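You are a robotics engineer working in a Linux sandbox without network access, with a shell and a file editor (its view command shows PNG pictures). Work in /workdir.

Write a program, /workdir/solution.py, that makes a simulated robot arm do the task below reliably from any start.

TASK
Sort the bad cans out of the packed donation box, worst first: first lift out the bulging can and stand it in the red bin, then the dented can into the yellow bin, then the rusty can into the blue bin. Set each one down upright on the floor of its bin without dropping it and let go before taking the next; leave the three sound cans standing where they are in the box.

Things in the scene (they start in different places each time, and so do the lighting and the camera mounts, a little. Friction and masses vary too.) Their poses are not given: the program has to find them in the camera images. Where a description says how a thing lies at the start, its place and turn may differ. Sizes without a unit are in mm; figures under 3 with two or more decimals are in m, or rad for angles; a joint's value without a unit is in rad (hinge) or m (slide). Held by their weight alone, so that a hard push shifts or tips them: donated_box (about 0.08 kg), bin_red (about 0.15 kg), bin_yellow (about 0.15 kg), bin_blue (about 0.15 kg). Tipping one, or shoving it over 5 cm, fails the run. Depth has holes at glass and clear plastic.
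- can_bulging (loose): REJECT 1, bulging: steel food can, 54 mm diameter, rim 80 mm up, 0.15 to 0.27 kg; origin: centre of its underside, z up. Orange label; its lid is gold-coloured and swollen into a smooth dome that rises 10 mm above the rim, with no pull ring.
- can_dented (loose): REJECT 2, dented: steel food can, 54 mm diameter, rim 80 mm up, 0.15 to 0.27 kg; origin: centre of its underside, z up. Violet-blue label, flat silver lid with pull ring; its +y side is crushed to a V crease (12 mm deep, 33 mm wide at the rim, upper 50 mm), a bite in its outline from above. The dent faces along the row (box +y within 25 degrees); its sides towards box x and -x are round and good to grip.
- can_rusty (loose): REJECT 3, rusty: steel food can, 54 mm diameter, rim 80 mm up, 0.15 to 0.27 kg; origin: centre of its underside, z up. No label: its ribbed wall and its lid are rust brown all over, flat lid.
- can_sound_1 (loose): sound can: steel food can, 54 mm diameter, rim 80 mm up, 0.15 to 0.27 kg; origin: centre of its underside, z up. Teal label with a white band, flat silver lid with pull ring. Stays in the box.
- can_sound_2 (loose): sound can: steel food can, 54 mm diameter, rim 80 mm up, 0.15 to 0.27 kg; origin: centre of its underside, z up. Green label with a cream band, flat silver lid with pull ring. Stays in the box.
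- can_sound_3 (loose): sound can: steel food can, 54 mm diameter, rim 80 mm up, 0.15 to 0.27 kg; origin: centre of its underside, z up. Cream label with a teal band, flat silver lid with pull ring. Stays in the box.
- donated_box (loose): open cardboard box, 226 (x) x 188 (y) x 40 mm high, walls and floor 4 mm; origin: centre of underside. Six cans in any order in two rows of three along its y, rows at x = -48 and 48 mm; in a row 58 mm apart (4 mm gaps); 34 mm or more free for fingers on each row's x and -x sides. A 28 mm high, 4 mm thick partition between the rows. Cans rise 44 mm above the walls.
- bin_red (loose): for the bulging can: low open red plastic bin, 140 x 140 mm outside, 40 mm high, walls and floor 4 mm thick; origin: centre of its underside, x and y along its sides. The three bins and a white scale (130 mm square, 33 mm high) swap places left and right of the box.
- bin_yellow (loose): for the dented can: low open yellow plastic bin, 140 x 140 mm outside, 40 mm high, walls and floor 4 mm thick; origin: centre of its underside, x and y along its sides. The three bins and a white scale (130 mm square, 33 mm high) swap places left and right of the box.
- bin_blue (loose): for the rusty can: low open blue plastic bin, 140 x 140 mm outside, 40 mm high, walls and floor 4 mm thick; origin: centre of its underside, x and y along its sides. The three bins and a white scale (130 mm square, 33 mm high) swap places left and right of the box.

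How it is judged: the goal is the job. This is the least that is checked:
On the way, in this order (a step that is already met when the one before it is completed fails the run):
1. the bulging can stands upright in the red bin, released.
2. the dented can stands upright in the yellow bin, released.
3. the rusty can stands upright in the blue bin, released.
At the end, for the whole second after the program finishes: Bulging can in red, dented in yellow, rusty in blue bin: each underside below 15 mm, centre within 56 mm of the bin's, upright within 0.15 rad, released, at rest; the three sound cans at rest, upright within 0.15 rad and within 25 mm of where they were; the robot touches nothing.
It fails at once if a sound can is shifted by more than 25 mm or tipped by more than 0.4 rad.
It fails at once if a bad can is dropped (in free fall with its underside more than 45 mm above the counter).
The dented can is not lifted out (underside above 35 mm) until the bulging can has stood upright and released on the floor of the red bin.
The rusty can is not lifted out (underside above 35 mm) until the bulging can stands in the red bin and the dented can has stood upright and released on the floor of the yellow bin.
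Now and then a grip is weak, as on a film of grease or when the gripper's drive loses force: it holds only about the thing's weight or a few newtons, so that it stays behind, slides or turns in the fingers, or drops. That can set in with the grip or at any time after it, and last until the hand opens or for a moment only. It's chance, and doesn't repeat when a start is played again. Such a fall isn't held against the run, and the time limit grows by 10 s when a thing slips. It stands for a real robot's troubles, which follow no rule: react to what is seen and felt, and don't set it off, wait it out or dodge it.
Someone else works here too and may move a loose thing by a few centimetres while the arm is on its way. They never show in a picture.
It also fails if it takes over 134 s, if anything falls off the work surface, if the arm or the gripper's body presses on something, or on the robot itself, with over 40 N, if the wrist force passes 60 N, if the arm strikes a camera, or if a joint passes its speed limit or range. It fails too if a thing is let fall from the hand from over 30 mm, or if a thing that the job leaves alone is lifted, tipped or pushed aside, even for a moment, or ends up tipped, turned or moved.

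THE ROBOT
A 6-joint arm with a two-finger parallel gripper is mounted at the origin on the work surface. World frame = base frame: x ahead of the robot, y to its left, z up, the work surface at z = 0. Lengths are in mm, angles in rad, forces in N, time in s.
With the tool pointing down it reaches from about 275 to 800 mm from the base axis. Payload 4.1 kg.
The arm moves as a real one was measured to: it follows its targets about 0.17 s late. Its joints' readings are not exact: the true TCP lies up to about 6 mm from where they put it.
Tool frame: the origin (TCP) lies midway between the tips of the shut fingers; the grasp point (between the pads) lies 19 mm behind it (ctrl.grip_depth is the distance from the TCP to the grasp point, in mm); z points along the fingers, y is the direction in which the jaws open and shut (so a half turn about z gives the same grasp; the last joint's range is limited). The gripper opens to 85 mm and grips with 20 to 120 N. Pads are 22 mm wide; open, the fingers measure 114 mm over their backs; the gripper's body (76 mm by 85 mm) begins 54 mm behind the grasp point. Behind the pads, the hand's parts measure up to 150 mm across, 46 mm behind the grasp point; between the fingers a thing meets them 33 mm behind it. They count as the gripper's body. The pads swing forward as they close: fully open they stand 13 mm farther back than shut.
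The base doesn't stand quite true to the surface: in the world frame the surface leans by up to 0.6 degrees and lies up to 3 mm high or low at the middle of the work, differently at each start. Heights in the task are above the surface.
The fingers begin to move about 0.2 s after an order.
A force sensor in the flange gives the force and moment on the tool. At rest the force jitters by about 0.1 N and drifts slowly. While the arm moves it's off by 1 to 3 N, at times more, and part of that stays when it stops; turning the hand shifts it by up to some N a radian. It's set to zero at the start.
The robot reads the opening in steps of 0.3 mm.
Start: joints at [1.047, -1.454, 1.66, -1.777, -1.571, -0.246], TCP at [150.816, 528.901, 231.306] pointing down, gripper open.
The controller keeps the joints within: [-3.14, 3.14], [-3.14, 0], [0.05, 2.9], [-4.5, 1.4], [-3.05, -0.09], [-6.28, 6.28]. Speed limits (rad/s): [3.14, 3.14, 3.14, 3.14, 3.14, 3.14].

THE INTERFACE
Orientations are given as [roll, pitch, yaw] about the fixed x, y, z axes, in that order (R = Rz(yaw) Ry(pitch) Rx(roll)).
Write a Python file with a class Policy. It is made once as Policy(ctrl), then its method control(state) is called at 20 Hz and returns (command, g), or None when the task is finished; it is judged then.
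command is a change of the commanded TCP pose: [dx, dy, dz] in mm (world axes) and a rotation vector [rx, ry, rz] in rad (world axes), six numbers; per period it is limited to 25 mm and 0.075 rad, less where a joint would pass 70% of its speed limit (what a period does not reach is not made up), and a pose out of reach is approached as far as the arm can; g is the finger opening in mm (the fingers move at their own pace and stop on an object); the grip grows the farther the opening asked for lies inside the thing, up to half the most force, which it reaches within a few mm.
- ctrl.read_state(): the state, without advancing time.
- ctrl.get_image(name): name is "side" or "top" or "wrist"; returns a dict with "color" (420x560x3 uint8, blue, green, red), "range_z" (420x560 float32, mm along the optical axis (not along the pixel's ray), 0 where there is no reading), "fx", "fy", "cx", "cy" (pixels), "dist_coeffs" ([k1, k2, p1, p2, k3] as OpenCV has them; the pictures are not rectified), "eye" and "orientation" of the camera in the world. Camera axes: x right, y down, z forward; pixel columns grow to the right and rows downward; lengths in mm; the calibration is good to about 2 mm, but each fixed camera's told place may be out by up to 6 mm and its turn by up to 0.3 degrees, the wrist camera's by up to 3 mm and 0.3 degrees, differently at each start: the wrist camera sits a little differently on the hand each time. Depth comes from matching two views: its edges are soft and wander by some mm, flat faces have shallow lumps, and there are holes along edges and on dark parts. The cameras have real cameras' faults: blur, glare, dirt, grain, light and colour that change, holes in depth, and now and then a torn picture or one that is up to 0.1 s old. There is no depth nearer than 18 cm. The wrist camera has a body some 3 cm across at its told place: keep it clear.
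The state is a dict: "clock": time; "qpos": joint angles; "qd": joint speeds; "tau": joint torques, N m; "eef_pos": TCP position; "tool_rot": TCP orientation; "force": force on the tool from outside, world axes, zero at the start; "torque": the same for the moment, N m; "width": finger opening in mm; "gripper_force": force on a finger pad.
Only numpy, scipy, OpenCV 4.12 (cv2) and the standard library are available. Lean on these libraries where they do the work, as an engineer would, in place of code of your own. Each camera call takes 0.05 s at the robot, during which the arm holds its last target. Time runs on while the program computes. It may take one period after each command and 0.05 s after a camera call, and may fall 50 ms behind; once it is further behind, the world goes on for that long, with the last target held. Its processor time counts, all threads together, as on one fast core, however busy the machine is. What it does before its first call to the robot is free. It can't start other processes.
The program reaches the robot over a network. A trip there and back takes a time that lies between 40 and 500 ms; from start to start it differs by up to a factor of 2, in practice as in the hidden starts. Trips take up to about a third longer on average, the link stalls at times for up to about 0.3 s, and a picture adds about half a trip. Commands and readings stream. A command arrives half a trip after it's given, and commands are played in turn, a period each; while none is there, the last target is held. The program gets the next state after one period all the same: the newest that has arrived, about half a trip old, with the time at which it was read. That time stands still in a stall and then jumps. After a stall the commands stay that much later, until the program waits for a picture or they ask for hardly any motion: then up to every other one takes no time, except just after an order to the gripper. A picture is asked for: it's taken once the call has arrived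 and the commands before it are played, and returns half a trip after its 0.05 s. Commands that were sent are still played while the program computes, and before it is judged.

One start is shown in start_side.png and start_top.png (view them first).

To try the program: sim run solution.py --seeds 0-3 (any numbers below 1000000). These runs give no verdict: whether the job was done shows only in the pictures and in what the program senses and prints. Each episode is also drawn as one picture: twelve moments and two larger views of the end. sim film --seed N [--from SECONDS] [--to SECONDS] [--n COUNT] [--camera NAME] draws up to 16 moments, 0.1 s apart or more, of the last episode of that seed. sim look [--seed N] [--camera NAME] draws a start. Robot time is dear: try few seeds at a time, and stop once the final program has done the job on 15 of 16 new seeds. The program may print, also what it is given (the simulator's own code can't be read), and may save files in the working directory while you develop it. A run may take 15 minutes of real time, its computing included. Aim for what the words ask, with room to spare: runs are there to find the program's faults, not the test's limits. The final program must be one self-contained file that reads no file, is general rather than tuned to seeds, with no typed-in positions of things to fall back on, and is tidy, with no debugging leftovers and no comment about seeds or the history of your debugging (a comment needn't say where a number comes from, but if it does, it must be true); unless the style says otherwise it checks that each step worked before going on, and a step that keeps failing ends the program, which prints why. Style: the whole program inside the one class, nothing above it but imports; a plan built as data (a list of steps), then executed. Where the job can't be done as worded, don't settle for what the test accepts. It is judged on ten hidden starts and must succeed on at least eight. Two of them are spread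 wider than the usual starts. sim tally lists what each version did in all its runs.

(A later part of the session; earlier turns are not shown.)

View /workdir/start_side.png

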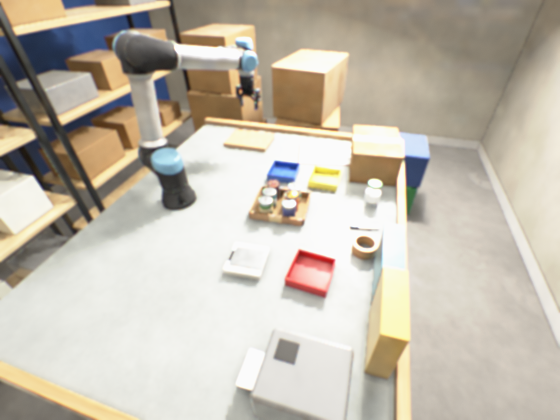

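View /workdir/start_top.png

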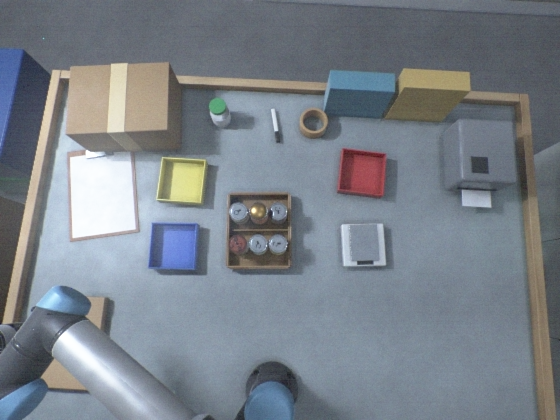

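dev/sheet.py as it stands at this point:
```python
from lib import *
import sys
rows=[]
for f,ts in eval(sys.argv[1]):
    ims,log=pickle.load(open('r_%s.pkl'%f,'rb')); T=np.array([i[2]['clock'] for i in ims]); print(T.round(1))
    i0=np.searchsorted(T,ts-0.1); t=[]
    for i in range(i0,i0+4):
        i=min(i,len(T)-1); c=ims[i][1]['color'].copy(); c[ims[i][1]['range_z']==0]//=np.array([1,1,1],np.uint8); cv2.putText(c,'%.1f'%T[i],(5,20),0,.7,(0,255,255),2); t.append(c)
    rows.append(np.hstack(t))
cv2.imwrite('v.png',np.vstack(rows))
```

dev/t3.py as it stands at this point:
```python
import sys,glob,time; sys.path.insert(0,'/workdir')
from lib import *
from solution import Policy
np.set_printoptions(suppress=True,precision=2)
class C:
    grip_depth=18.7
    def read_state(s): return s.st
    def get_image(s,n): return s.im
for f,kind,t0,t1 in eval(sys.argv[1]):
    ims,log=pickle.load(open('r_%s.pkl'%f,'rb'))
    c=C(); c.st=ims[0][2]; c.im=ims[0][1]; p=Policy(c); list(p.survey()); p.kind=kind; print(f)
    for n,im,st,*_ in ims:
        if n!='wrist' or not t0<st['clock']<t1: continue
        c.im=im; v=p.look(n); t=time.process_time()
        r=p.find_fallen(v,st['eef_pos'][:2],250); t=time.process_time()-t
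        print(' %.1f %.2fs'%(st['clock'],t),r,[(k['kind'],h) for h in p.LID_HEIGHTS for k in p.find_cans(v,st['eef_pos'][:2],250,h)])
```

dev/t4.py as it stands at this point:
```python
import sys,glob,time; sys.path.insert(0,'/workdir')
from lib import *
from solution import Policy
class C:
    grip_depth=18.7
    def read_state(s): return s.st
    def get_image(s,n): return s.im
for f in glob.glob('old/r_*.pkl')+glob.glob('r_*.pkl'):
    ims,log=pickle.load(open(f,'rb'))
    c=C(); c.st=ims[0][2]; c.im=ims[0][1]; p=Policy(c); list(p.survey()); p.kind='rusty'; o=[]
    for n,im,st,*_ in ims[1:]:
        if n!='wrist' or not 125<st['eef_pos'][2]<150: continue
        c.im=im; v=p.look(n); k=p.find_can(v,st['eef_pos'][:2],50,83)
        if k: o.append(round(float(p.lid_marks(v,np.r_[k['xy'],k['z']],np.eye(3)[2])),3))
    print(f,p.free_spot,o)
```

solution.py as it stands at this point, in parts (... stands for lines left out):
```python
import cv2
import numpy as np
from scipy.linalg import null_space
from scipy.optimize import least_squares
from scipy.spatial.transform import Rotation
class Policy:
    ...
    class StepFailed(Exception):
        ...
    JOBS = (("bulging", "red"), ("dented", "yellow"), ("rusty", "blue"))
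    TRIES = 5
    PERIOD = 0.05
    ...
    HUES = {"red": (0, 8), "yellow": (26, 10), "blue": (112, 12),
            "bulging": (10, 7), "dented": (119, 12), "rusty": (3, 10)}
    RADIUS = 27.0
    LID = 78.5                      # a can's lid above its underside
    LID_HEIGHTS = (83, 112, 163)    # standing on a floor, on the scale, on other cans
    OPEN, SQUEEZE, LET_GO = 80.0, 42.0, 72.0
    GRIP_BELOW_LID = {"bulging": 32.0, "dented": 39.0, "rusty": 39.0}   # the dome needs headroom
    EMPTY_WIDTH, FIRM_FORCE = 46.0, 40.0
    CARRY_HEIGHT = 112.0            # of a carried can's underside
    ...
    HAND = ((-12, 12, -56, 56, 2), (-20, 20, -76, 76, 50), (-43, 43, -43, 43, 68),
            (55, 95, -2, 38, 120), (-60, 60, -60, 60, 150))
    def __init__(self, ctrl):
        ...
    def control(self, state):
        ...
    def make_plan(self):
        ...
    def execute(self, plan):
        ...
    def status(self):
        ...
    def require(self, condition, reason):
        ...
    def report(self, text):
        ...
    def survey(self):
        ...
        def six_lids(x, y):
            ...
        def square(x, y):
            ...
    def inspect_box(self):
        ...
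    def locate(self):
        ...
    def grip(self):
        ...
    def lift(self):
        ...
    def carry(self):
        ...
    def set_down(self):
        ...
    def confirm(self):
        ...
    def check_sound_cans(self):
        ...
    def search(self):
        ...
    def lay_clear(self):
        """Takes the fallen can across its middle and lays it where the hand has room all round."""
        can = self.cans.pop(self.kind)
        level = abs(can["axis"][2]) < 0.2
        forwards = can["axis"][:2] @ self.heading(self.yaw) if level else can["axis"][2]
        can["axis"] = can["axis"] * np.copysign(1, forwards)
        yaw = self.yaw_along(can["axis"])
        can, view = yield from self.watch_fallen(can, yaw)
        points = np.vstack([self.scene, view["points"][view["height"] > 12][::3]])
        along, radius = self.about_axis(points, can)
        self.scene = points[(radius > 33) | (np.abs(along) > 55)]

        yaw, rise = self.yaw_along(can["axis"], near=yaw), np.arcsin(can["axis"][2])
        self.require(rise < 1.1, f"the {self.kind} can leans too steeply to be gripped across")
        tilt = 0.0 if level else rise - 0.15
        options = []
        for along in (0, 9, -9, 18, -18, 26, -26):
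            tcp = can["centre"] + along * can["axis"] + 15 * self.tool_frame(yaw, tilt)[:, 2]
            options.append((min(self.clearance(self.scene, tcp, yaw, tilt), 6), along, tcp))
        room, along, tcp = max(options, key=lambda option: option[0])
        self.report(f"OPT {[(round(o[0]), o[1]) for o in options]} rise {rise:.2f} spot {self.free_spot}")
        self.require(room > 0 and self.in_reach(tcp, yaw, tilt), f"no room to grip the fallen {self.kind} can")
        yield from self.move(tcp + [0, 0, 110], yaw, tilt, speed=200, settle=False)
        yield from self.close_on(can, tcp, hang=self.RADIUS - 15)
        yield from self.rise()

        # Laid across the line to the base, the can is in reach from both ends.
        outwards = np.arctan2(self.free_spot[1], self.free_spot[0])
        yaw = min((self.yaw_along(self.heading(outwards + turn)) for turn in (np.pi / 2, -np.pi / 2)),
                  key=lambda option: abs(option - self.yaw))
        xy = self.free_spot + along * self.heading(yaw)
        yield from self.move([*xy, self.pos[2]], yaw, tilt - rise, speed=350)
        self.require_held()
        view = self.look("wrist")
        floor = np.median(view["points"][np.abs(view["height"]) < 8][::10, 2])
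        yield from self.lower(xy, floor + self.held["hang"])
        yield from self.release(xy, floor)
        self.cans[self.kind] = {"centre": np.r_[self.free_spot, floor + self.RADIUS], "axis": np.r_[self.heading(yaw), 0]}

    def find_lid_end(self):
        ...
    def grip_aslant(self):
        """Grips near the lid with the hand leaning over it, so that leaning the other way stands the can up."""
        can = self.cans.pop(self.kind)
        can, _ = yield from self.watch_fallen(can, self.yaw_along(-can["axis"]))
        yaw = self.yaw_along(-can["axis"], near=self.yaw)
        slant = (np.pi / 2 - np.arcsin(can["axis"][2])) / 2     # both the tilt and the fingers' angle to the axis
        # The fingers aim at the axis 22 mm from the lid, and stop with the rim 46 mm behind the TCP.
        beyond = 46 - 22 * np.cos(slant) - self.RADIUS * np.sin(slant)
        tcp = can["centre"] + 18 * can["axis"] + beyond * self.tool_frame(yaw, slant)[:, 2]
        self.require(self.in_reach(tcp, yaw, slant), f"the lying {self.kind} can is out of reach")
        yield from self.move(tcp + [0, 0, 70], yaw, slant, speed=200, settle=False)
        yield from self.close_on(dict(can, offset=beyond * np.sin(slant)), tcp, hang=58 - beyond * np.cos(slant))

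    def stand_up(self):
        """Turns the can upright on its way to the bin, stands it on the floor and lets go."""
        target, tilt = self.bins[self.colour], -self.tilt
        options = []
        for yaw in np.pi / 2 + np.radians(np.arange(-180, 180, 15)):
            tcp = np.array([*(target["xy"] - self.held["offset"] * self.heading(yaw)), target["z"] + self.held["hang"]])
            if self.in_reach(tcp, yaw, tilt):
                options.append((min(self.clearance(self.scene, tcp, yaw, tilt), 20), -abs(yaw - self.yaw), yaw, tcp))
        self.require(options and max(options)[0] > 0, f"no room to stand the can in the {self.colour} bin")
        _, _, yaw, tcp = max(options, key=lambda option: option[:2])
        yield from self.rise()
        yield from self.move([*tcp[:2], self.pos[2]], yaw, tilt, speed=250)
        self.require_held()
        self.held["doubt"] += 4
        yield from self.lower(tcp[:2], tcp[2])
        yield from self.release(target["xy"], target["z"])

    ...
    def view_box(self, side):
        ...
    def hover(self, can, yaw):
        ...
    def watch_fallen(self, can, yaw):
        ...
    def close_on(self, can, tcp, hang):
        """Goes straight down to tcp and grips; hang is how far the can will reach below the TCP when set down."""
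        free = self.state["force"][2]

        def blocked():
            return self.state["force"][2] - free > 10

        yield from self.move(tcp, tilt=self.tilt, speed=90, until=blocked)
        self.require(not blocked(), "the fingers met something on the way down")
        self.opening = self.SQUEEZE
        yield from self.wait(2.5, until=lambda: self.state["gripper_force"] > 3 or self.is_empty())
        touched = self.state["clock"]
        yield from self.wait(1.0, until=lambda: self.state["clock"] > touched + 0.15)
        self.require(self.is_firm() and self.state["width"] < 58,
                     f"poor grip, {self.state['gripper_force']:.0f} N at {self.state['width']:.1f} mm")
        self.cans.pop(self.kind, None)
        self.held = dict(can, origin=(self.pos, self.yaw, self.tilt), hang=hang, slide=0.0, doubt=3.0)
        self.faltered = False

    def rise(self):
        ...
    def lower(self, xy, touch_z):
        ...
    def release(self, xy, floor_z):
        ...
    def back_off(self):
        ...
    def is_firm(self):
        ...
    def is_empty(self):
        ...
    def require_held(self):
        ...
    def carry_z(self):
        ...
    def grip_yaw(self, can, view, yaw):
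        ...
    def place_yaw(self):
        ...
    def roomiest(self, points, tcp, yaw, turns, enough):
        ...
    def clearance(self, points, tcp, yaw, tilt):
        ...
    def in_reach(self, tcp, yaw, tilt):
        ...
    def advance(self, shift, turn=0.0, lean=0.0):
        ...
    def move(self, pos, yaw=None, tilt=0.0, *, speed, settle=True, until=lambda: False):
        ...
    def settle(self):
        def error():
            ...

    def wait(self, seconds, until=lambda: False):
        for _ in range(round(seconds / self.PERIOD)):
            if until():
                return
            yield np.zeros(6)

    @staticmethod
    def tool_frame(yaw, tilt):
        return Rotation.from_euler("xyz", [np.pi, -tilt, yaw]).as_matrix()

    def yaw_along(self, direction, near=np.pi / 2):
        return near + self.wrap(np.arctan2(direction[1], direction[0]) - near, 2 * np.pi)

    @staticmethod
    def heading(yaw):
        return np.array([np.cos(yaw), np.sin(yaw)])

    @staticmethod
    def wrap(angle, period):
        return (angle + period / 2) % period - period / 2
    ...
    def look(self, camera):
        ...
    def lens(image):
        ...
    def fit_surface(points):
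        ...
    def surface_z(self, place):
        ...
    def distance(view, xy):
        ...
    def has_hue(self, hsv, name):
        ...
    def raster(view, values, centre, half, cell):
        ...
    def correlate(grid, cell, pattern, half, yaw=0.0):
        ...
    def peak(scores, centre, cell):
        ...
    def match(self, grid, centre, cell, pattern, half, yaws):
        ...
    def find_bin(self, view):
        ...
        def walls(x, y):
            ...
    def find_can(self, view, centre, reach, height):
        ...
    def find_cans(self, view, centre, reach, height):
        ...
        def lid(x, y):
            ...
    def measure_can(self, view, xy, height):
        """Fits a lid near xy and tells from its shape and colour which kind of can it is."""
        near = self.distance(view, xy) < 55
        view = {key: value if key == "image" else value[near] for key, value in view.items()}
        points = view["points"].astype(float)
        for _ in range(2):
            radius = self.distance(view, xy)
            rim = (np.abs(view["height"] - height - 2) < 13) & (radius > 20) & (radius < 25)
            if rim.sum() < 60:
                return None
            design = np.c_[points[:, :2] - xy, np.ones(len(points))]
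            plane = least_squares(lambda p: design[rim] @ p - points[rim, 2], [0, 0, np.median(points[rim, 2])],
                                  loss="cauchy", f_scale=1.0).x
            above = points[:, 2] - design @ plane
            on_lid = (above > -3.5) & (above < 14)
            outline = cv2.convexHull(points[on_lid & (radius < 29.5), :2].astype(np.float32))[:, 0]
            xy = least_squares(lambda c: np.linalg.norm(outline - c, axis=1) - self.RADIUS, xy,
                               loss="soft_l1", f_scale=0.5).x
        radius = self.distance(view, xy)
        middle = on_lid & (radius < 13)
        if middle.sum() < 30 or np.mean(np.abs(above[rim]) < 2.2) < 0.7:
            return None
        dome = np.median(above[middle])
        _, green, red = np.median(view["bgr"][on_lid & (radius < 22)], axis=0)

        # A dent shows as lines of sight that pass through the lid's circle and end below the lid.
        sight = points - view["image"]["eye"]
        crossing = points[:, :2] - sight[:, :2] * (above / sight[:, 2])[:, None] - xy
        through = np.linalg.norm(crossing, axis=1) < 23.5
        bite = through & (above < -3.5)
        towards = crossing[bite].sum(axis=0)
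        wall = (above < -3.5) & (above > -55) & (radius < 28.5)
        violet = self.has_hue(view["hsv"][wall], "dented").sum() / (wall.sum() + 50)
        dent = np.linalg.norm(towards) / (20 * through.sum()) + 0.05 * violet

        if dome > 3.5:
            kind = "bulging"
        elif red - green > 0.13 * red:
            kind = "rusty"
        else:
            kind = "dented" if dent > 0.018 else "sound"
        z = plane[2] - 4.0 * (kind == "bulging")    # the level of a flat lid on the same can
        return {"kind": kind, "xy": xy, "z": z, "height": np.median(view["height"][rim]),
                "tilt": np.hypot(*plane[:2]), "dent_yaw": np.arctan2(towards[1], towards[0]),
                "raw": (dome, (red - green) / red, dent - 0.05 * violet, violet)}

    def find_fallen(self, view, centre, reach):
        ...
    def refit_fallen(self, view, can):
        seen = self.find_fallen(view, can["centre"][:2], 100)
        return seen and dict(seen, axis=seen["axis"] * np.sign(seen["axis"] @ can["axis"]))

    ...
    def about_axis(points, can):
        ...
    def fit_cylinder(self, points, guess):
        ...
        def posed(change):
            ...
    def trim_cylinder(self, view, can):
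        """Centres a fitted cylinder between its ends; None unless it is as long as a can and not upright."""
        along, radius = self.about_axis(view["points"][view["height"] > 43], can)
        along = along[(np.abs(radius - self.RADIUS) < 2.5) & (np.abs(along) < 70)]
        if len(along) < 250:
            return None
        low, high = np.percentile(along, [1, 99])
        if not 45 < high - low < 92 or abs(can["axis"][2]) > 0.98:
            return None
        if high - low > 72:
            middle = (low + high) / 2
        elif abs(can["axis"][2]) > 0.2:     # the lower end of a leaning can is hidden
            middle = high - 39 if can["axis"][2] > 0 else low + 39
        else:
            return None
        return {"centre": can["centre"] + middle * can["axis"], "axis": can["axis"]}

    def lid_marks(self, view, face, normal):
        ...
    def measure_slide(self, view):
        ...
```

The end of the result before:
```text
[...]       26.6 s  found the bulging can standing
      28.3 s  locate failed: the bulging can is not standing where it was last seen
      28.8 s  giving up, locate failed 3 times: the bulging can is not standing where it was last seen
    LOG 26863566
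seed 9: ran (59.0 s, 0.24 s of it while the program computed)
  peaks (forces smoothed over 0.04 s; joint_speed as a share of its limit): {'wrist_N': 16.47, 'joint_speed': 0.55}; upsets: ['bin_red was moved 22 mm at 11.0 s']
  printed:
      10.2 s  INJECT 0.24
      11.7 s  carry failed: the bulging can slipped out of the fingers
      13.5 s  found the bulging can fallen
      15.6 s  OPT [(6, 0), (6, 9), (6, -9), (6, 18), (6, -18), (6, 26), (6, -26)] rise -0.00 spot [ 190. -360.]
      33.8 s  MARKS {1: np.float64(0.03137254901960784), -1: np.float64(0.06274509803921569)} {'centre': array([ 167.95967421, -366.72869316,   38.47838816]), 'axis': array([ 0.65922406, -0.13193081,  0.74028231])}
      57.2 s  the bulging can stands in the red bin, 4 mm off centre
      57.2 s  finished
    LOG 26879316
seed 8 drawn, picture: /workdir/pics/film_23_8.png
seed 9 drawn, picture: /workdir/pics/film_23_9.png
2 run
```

```bash
cd /workdir/dev; python3 sheet.py "[('26836652',20),('26821954',38),('26863566',12),('26879316',20)]"; cd ..; sim film --seed 11 --from 36 --to 45 --n 12 --camera side;python3 -c "
import pickle
ims,log=pickle.load(open('dev/r_26836652.pkl','rb'))
for st,p,g in log[::3]:
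    if 40<st['clock']<44.5: print(round(st['clock'],2),st['qpos'].round(2),st['force'].round(1),st['torque'].round(2),st['eef_pos'].round(1),p.round(1))
"
```

View /workdir/dev/v.png

```text
[ 0.   3.3  5.2  9.5 13.  14.7 23.8 30.9 35.5 37.2 38.1 48.1 51.7 54.3
 58.9 60.6 70.5 74.1 76.6 81.2 82.9]
[ 0.   3.3  5.1  9.6 13.6 15.7 17.3 19.1 21.4 23.1 25.1 26.8 28.6 31.1
 32.8 34.8 36.6 38.4 40.8 42.6 43.8 45.8 48.  49.6 51.6 53.9 55.8 56.8
 58.9 60.9 62.6 64.4 66.8]
[ 0.   3.2  4.9  9.1 12.7 14.5 16.3 18.6 20.5 22.4 24.6 26.6 28.3]
[ 0.   3.3  5.   9.4 13.5 15.6 23.1 29.2 33.8 39.5 40.7 57.2]
picture: /workdir/pics/part_1_11.png
40.12 [-1.01 -1.48  2.2  -2.17 -2.23 -4.52] [ 4.9  4.5 -2.2] [ 0.34 -0.91  0.02] [ 186.  -362.5  101.7] [ 182.2 -364.3   92.9]
40.26 [-0.99 -1.45  2.2  -2.17 -2.28 -4.48] [ 5.7  4.3 -2.8] [ 0.39 -0.97  0.03] [ 184.1 -363.4   97.2] [ 182.2 -364.3   89.9]
40.42 [-0.98 -1.42  2.2  -2.17 -2.32 -4.45] [ 4.   4.4 -2.5] [ 0.4  -1.03  0.01] [ 182.7 -364.    93.9] [ 182.2 -364.3   82. ]
40.58 [-0.97 -1.42  2.2  -2.17 -2.33 -4.45] [ 5.4  4.7 -1.5] [ 0.39 -0.99  0.02] [ 182.4 -364.3   92. ] [ 182.2 -364.3   70.8]
40.73 [-0.97 -1.4   2.21 -2.19 -2.33 -4.44] [ 4.4  4.2 -1.9] [ 0.4  -1.    0.02] [ 182.3 -364.4   86.4] [ 182.2 -364.3   57.9]
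40.88 [-0.97 -1.38  2.22 -2.22 -2.33 -4.44] [ 4.5  4.5 -1.7] [ 0.41 -0.99  0.  ] [ 182.3 -364.4   77.9] [ 182.2 -364.3   45.1]
41.02 [-0.97 -1.36  2.23 -2.25 -2.33 -4.44] [ 4.6  4.2 -1.8] [ 0.39 -1.02  0.  ] [ 182.3 -364.4   66.9] [ 182.2 -364.3   33.9]
41.17 [-0.97 -1.33  2.24 -2.29 -2.33 -4.44] [ 4.7  4.1 -2.6] [ 0.42 -1.01  0.02] [ 182.3 -364.4   53.5] [ 182.2 -364.3   25.9]
41.33 [-0.97 -1.3   2.25 -2.33 -2.33 -4.44] [ 5.   4.3 -1.3] [ 0.39 -1.    0.02] [ 182.3 -364.4   41.3] [ 182.2 -364.3   22.9]
41.48 [-0.97 -1.27  2.25 -2.36 -2.33 -4.44] [ 4.8  4.1 -2.8] [ 0.42 -1.04  0.01] [ 182.3 -364.4   31.4] [ 182.2 -364.3   22.9]
41.62 [-0.97 -1.26  2.26 -2.38 -2.34 -4.44] [3.5 5.2 7.8] [-0.29  0.56 -0.32] [ 182.2 -364.5   25.6] [ 182.2 -364.3   22.9]
41.77 [-0.97 -1.26  2.26 -2.39 -2.34 -4.44] [ 1.7  8.2 17.2] [-0.84  2.26 -0.84] [ 182.2 -365.2   24.5] [ 182.2 -364.3   22.9]
41.92 [-0.97 -1.26  2.26 -2.39 -2.34 -4.44] [ 2.1  8.3 19.3] [-0.98  2.4  -0.84] [ 182.3 -365.4   24.3] [ 182.2 -364.3   22.9]
42.07 [-0.97 -1.26  2.26 -2.39 -2.34 -4.44] [ 2.4  9.  19.4] [-0.98  2.42 -0.87] [ 182.3 -365.4   24.3] [ 182.2 -364.3   22.9]
42.22 [-0.97 -1.26  2.26 -2.39 -2.34 -4.44] [ 2.1  8.9 19.6] [-0.98  2.43 -0.87] [ 182.3 -365.4   24.3] [ 182.2 -364.3   22.9]
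42.37 [-0.97 -1.26  2.26 -2.39 -2.34 -4.44] [ 2.3  8.9 19.9] [-0.97  2.43 -0.87] [ 182.3 -365.4   24.3] [ 182.2 -364.3   22.9]
42.52 [-0.97 -1.26  2.26 -2.39 -2.34 -4.44] [ 2.2  8.7 19.6] [-0.98  2.43 -0.87] [ 182.3 -365.4   24.3] [ 182.2 -364.3   22.9]
42.67 [-0.97 -1.26  2.26 -2.39 -2.34 -4.44] [ 2.1  8.6 19.9] [-0.98  2.43 -0.89] [ 182.3 -365.4   24.3] [ 182.2 -364.3   22.9]
42.82 [-0.97 -1.26  2.26 -2.39 -2.34 -4.44] [ 2.1  8.9 19.7] [-0.98  2.44 -0.87] [ 182.3 -365.4   24.3] [ 182.2 -364.3   22.9]
42.97 [-0.97 -1.26  2.26 -2.39 -2.34 -4.44] [ 2.4  9.  19.5] [-0.98  2.44 -0.88] [ 182.3 -365.4   24.3] [ 182.2 -364.3   22.9]
43.11 [-0.97 -1.26  2.26 -2.39 -2.34 -4.44] [ 2.2  8.7 19.9] [-0.98  2.43 -0.88] [ 182.3 -365.4   24.3] [ 182.2 -364.3   22.9]
43.27 [-0.97 -1.26  2.26 -2.39 -2.34 -4.44] [ 2.   8.7 19.8] [-0.98  2.43 -0.87] [ 182.3 -365.4   24.3] [ 182.2 -364.3   22.9]
43.42 [-0.97 -1.26  2.26 -2.39 -2.34 -4.44] [ 2.2  8.6 19.6] [-0.98  2.43 -0.87] [ 182.3 -365.4   24.3] [ 182.2 -364.3   22.9]
43.57 [-0.97 -1.26  2.26 -2.39 -2.34 -4.44] [ 2.   8.6 19.7] [-0.98  2.42 -0.88] [ 182.3 -365.4   24.3] [ 182.2 -364.3   22.9]
43.71 [-0.97 -1.26  2.26 -2.39 -2.34 -4.44] [ 2.1  8.9 19.7] [-0.98  2.44 -0.87] [ 182.3 -365.4   24.3] [ 182.2 -364.3   22.9]
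43.88 [-0.97 -1.26  2.26 -2.39 -2.34 -4.44] [ 2.5  8.5 19.6] [-0.98  2.44 -0.86] [ 182.3 -365.4   24.3] [ 182.2 -364.3   24.3]
44.02 [-0.97 -1.26  2.26 -2.39 -2.34 -4.44] [ 2.   8.8 19.8] [-0.98  2.44 -0.86] [ 182.3 -365.4   24.3] [ 182.2 -364.3   42. ]
44.17 [-0.97 -1.26  2.26 -2.38 -2.34 -4.44] [2.9 2.1 3.9] [-0.47  0.14  0.04] [ 182.2 -365.1   25.2] [ 182.2 -364.3   71.9]
44.33 [-0.97 -1.29  2.25 -2.34 -2.33 -4.44] [ 4.4  3.9 -2.2] [ 0.43 -1.08  0.01] [ 182.2 -364.3   37.3] [ 182.2 -364.3  103.5]
44.48 [-0.97 -1.35  2.23 -2.26 -2.33 -4.44] [ 4.7  4.3 -3.8] [ 0.42 -1.04  0.01] [ 182.4 -364.6   62.8] [ 182.2 -364.3  126.4]
```

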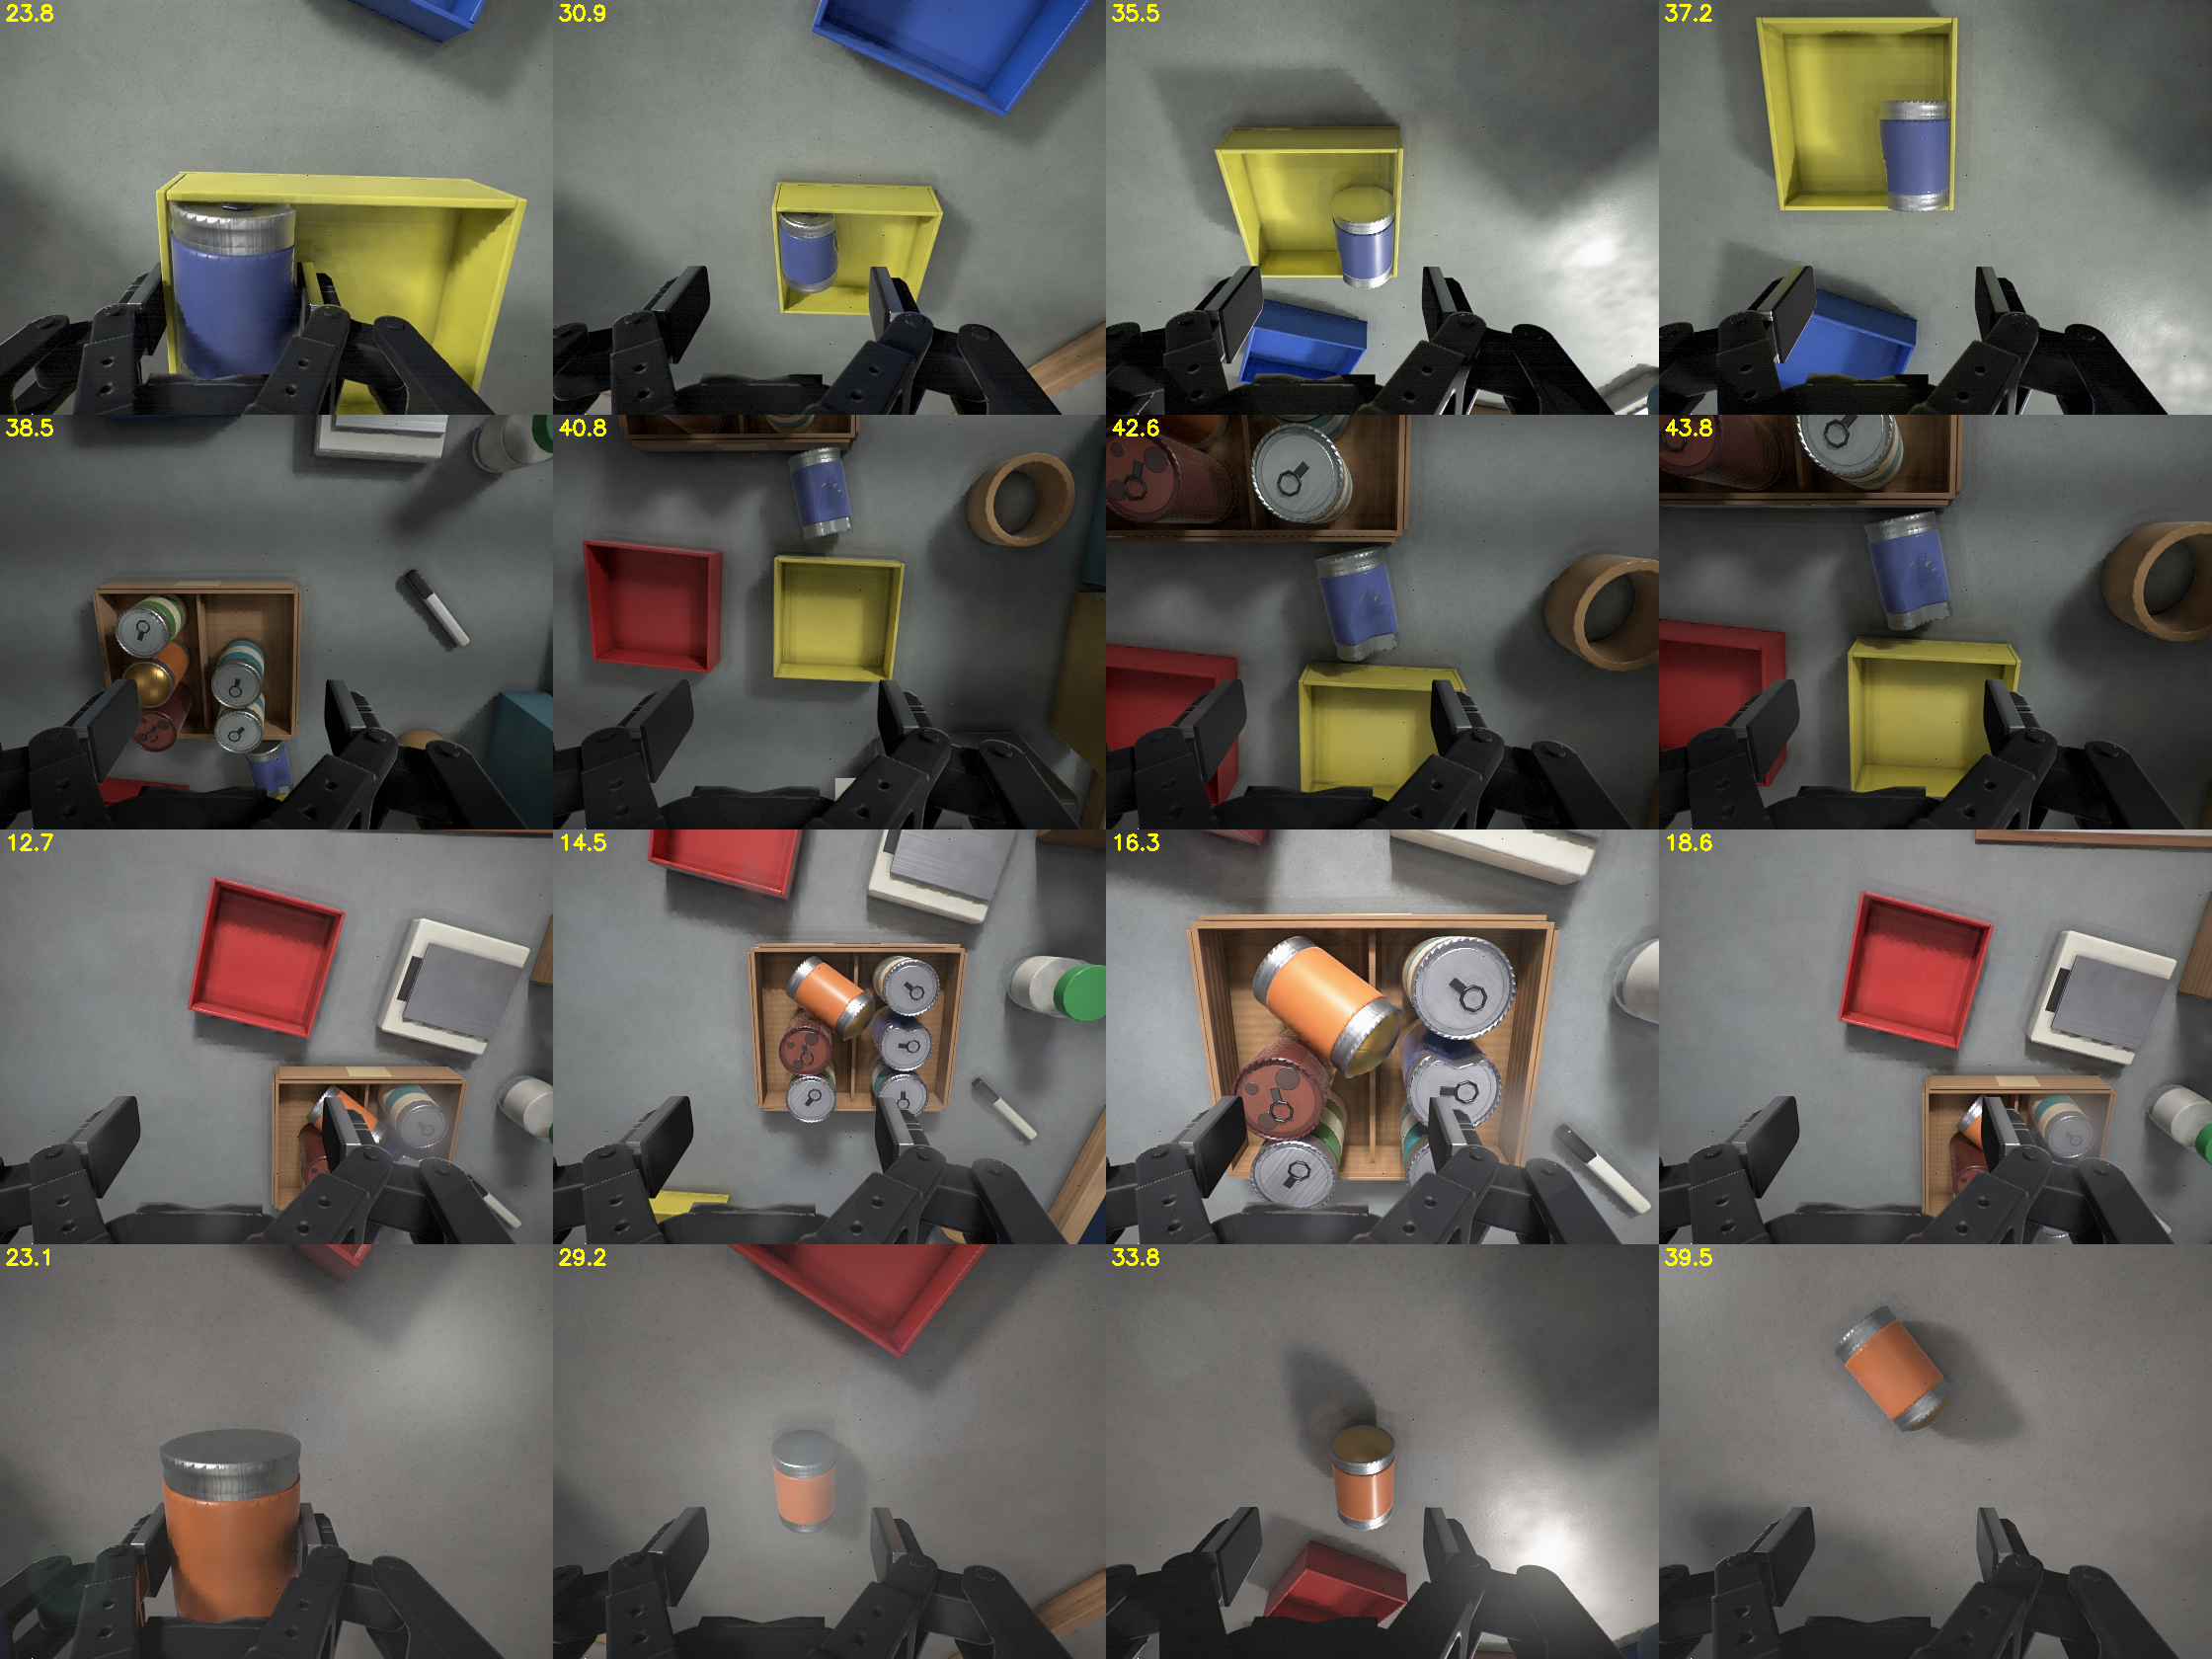

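```bash
cd /workdir; python3 - <<'E'
s=open('solution.py').read()
def rep(a,b):
    global s
    assert s.count(a)==1,a
    s=s.replace(a,b)
def between(a,b,new):
    global s
    i=s.index(a); j=s.index(b,i); s=s[:i]+new+s[j:]
rep('''        points = np.vstack([self.scene, view["points"][view["height"] > 12][::3]])
        along, radius = self.about_axis(points, can)
        self.scene = points[(radius > 33) | (np.abs(along) > 55)]
''','''        along, radius = self.about_axis(self.scene, can)
        self.scene = self.scene[(radius > 40) | (np.abs(along) > 60)]
        along, radius = self.about_axis(view["points"], can)
        # Depth smears below the can's outline; higher up, a wall that it lies against must be kept.
        own = (radius < np.where(view["points"][:, 2] > can["centre"][2] + 3, 29.5, 35)) & (np.abs(along) < 55)
        self.scene = np.vstack([self.scene, view["points"][~own & (view["height"] > 12)]])
''')
rep('self.state["width"] < 58,','self.state["width"] < 55.5,')
rep(', near=yaw), np.arcsin','), np.arcsin')
rep(', near=self.yaw)',')')
between('    def yaw_along','    @staticmethod\n    def heading','''    def yaw_along(self, direction):
        """The nearest yaw with that heading which keeps the last joint within its range."""
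        heading = np.arctan2(direction[1], direction[0])
        return min((yaw for yaw in (heading, heading + 2 * np.pi) if -3.2 < yaw < 4.4),
                   key=lambda yaw: abs(yaw - self.yaw))

''')
rep('for yaw in np.pi / 2 + np.radians(np.arange(-180, 180, 15)):','for yaw in np.radians(np.arange(-120, 240, 15)):')
rep('''        return seen and dict(seen, axis=seen["axis"] * np.sign(seen["axis"] @ can["axis"]))
''','''        alignment = seen["axis"] @ can["axis"] if seen else 0.0
        return dict(seen, axis=seen["axis"] * np.sign(alignment)) if abs(alignment) > 0.9 else None
''')
rep('''        if middle.sum() < 30 or np.mean(np.abs(above[rim]) < 2.2) < 0.7:
''','''        ring = (radius > 19) & (radius < 24.5)
        if middle.sum() < 30 or np.mean(np.abs(above[ring]) < 2.5) < 0.65:
''')
rep('''                "raw": (dome, (red - green) / red, dent - 0.05 * violet, violet)}''','''                "raw": (dome, (red - green) / red, dent - 0.05 * violet, violet, np.mean(np.abs(above[ring]) < 2.5))}''')
rep('> 0.025\n','> 0.02\n')
rep('''        along = along[(np.abs(radius - self.RADIUS) < 2.5) & (np.abs(along) < 70)]
''','''        inward = 13 if self.kind == "dented" else 2.5
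        along = along[(radius > self.RADIUS - inward) & (radius < self.RADIUS + 2.5) & (np.abs(along) < 70)]
''')
open('solution.py','w').write(s)
E
cd dev; mv r_* old; cp old/r_26{821954,863566,681619,836652,879316}.pkl .; python3 t3.py "[('26821954','dented',12,60),('26863566','bulging',12,20),('26681619','dented',12,30),('26879316','bulging',12,45)]"; python3 t2.py 'old/r_*.pkl' | tail -24
```

```text
26821954
 13.6 0.03s None []
 15.7 0.07s {'centre': array([ 552.33, -204.43,   35.16]), 'axis': array([-0.05,  1.  ,  0.08])} [('sound', 83), ('sound', 83), ('bulging', 83), ('sound', 83), ('rusty', 83)]
 17.3 0.07s None [('sound', 83), ('bulging', 83), ('sound', 83), ('rusty', 83), ('sound', 83)]
 19.1 0.04s None [('sound', 83), ('rusty', 83), ('sound', 83), ('bulging', 83)]
 21.4 0.03s None []
 23.1 0.03s None []
 25.1 0.08s {'centre': array([ 552.35, -204.61,   35.19]), 'axis': array([-0.05,  1.  ,  0.07])} [('sound', 83), ('sound', 83), ('bulging', 83), ('sound', 83), ('rusty', 83)]
 26.8 0.07s None [('sound', 83), ('bulging', 83), ('sound', 83), ('rusty', 83), ('sound', 83)]
 28.6 0.04s None [('sound', 83), ('rusty', 83), ('sound', 83), ('bulging', 83)]
 31.1 0.03s None []
 32.8 0.03s None []
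 34.8 0.08s {'centre': array([ 552.84, -205.53,   35.43]), 'axis': array([-0.09,  0.99,  0.06])} [('sound', 83), ('sound', 83), ('bulging', 83), ('rusty', 83), ('sound', 83)]
 36.6 0.07s None [('sound', 83), ('bulging', 83), ('sound', 83), ('rusty', 83), ('sound', 83)]
 38.5 0.04s None [('sound', 83), ('rusty', 83), ('sound', 83), ('bulging', 83)]
 40.8 0.03s {'centre': array([ 551.83, -182.35,   36.52]), 'axis': array([0.01, 1.  , 0.09])} []
 42.6 0.06s {'centre': array([ 552.33, -209.16,   34.39]), 'axis': array([-0.03,  1.  ,  0.08])} [('sound', 83), ('rusty', 83)]
 43.8 0.04s None [('sound', 83)]
 45.8 0.03s None []
 48.0 0.07s {'centre': array([ 552.38, -204.88,   35.33]), 'axis': array([-0.06,  1.  ,  0.07])} [('sound', 83), ('sound', 83), ('bulging', 83), ('rusty', 83), ('sound', 83)]
 49.6 0.07s None [('sound', 83), ('bulging', 83), ('sound', 83), ('rusty', 83), ('sound', 83)]
 51.6 0.04s None [('sound', 83), ('rusty', 83), ('sound', 83), ('bulging', 83)]
 53.9 0.03s None []
 55.8 0.05s None [('sound', 83), ('rusty', 83)]
 56.9 0.04s None [('sound', 83)]
 58.9 0.02s None []
26863566
 12.7 0.03s None [('sound', 83)]
 14.5 0.07s {'centre': array([544.99, 128.97,  48.41]), 'axis': array([ 0.86, -0.32,  0.4 ])} [('sound', 83), ('rusty', 83), ('dented', 83), ('dented', 83)]
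 16.3 0.06s {'centre': array([544.81, 129.18,  48.55]), 'axis': array([ 0.85, -0.33,  0.4 ])} [('rusty', 83)]
 18.6 0.02s None [('sound', 83)]
26681619
 13.5 0.04s {'centre': array([ 567.81, -357.62,   39.78]), 'axis': array([0.25, 0.96, 0.09])} []
 15.5 0.03s None []
 20.2 0.03s {'centre': array([ 563.99, -360.67,   38.11]), 'axis': array([0.32, 0.93, 0.16])} []
 24.8 0.04s {'centre': array([ 568.25, -357.65,   39.93]), 'axis': array([0.27, 0.96, 0.09])} []
 26.7 0.03s {'centre': array([ 571.  , -354.14,   40.51]), 'axis': array([0.19, 0.98, 0.03])} []
26879316
 13.5 0.02s {'centre': array([ 483.41, -161.96,   30.2 ]), 'axis': array([0.53, 0.85, 0.01])} []
 15.6 0.02s {'centre': array([ 484.33, -164.29,   30.68]), 'axis': array([ 0.52,  0.85, -0.  ])} []
 23.1 0.01s None []
 29.2 0.02s {'centre': array([ 193.56, -359.88,   32.37]), 'axis': array([0.89, 0.46, 0.  ])} []
 33.8 0.04s {'centre': array([ 167.96, -366.73,   38.48]), 'axis': array([ 0.66, -0.13,  0.74])} []
 39.5 0.02s {'centre': array([ 188.68, -361.68,   32.74]), 'axis': array([ 0.89,  0.46, -0.  ])} []
 40.7 0.02s {'centre': array([ 188.87, -361.76,   32.77]), 'axis': array([ 0.88,  0.47, -0.  ])} []
old/r_25980999.pkl 0.15 [1.6, 1.22, 1.08, 1.18] [560.  84.] 1.75
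Traceback (most recent call last):
  File "/workdir/dev/t2.py", line 27, in <module>
    ok=p.find_bin(v,col); out+=' %s %s %s z %.1f sc %.2f'%(col,ok,p.bins[col]['xy'],p.bins[col]['z'],sc[-1])
TypeError: Policy.find_bin() takes 2 positional arguments but 3 were given
```

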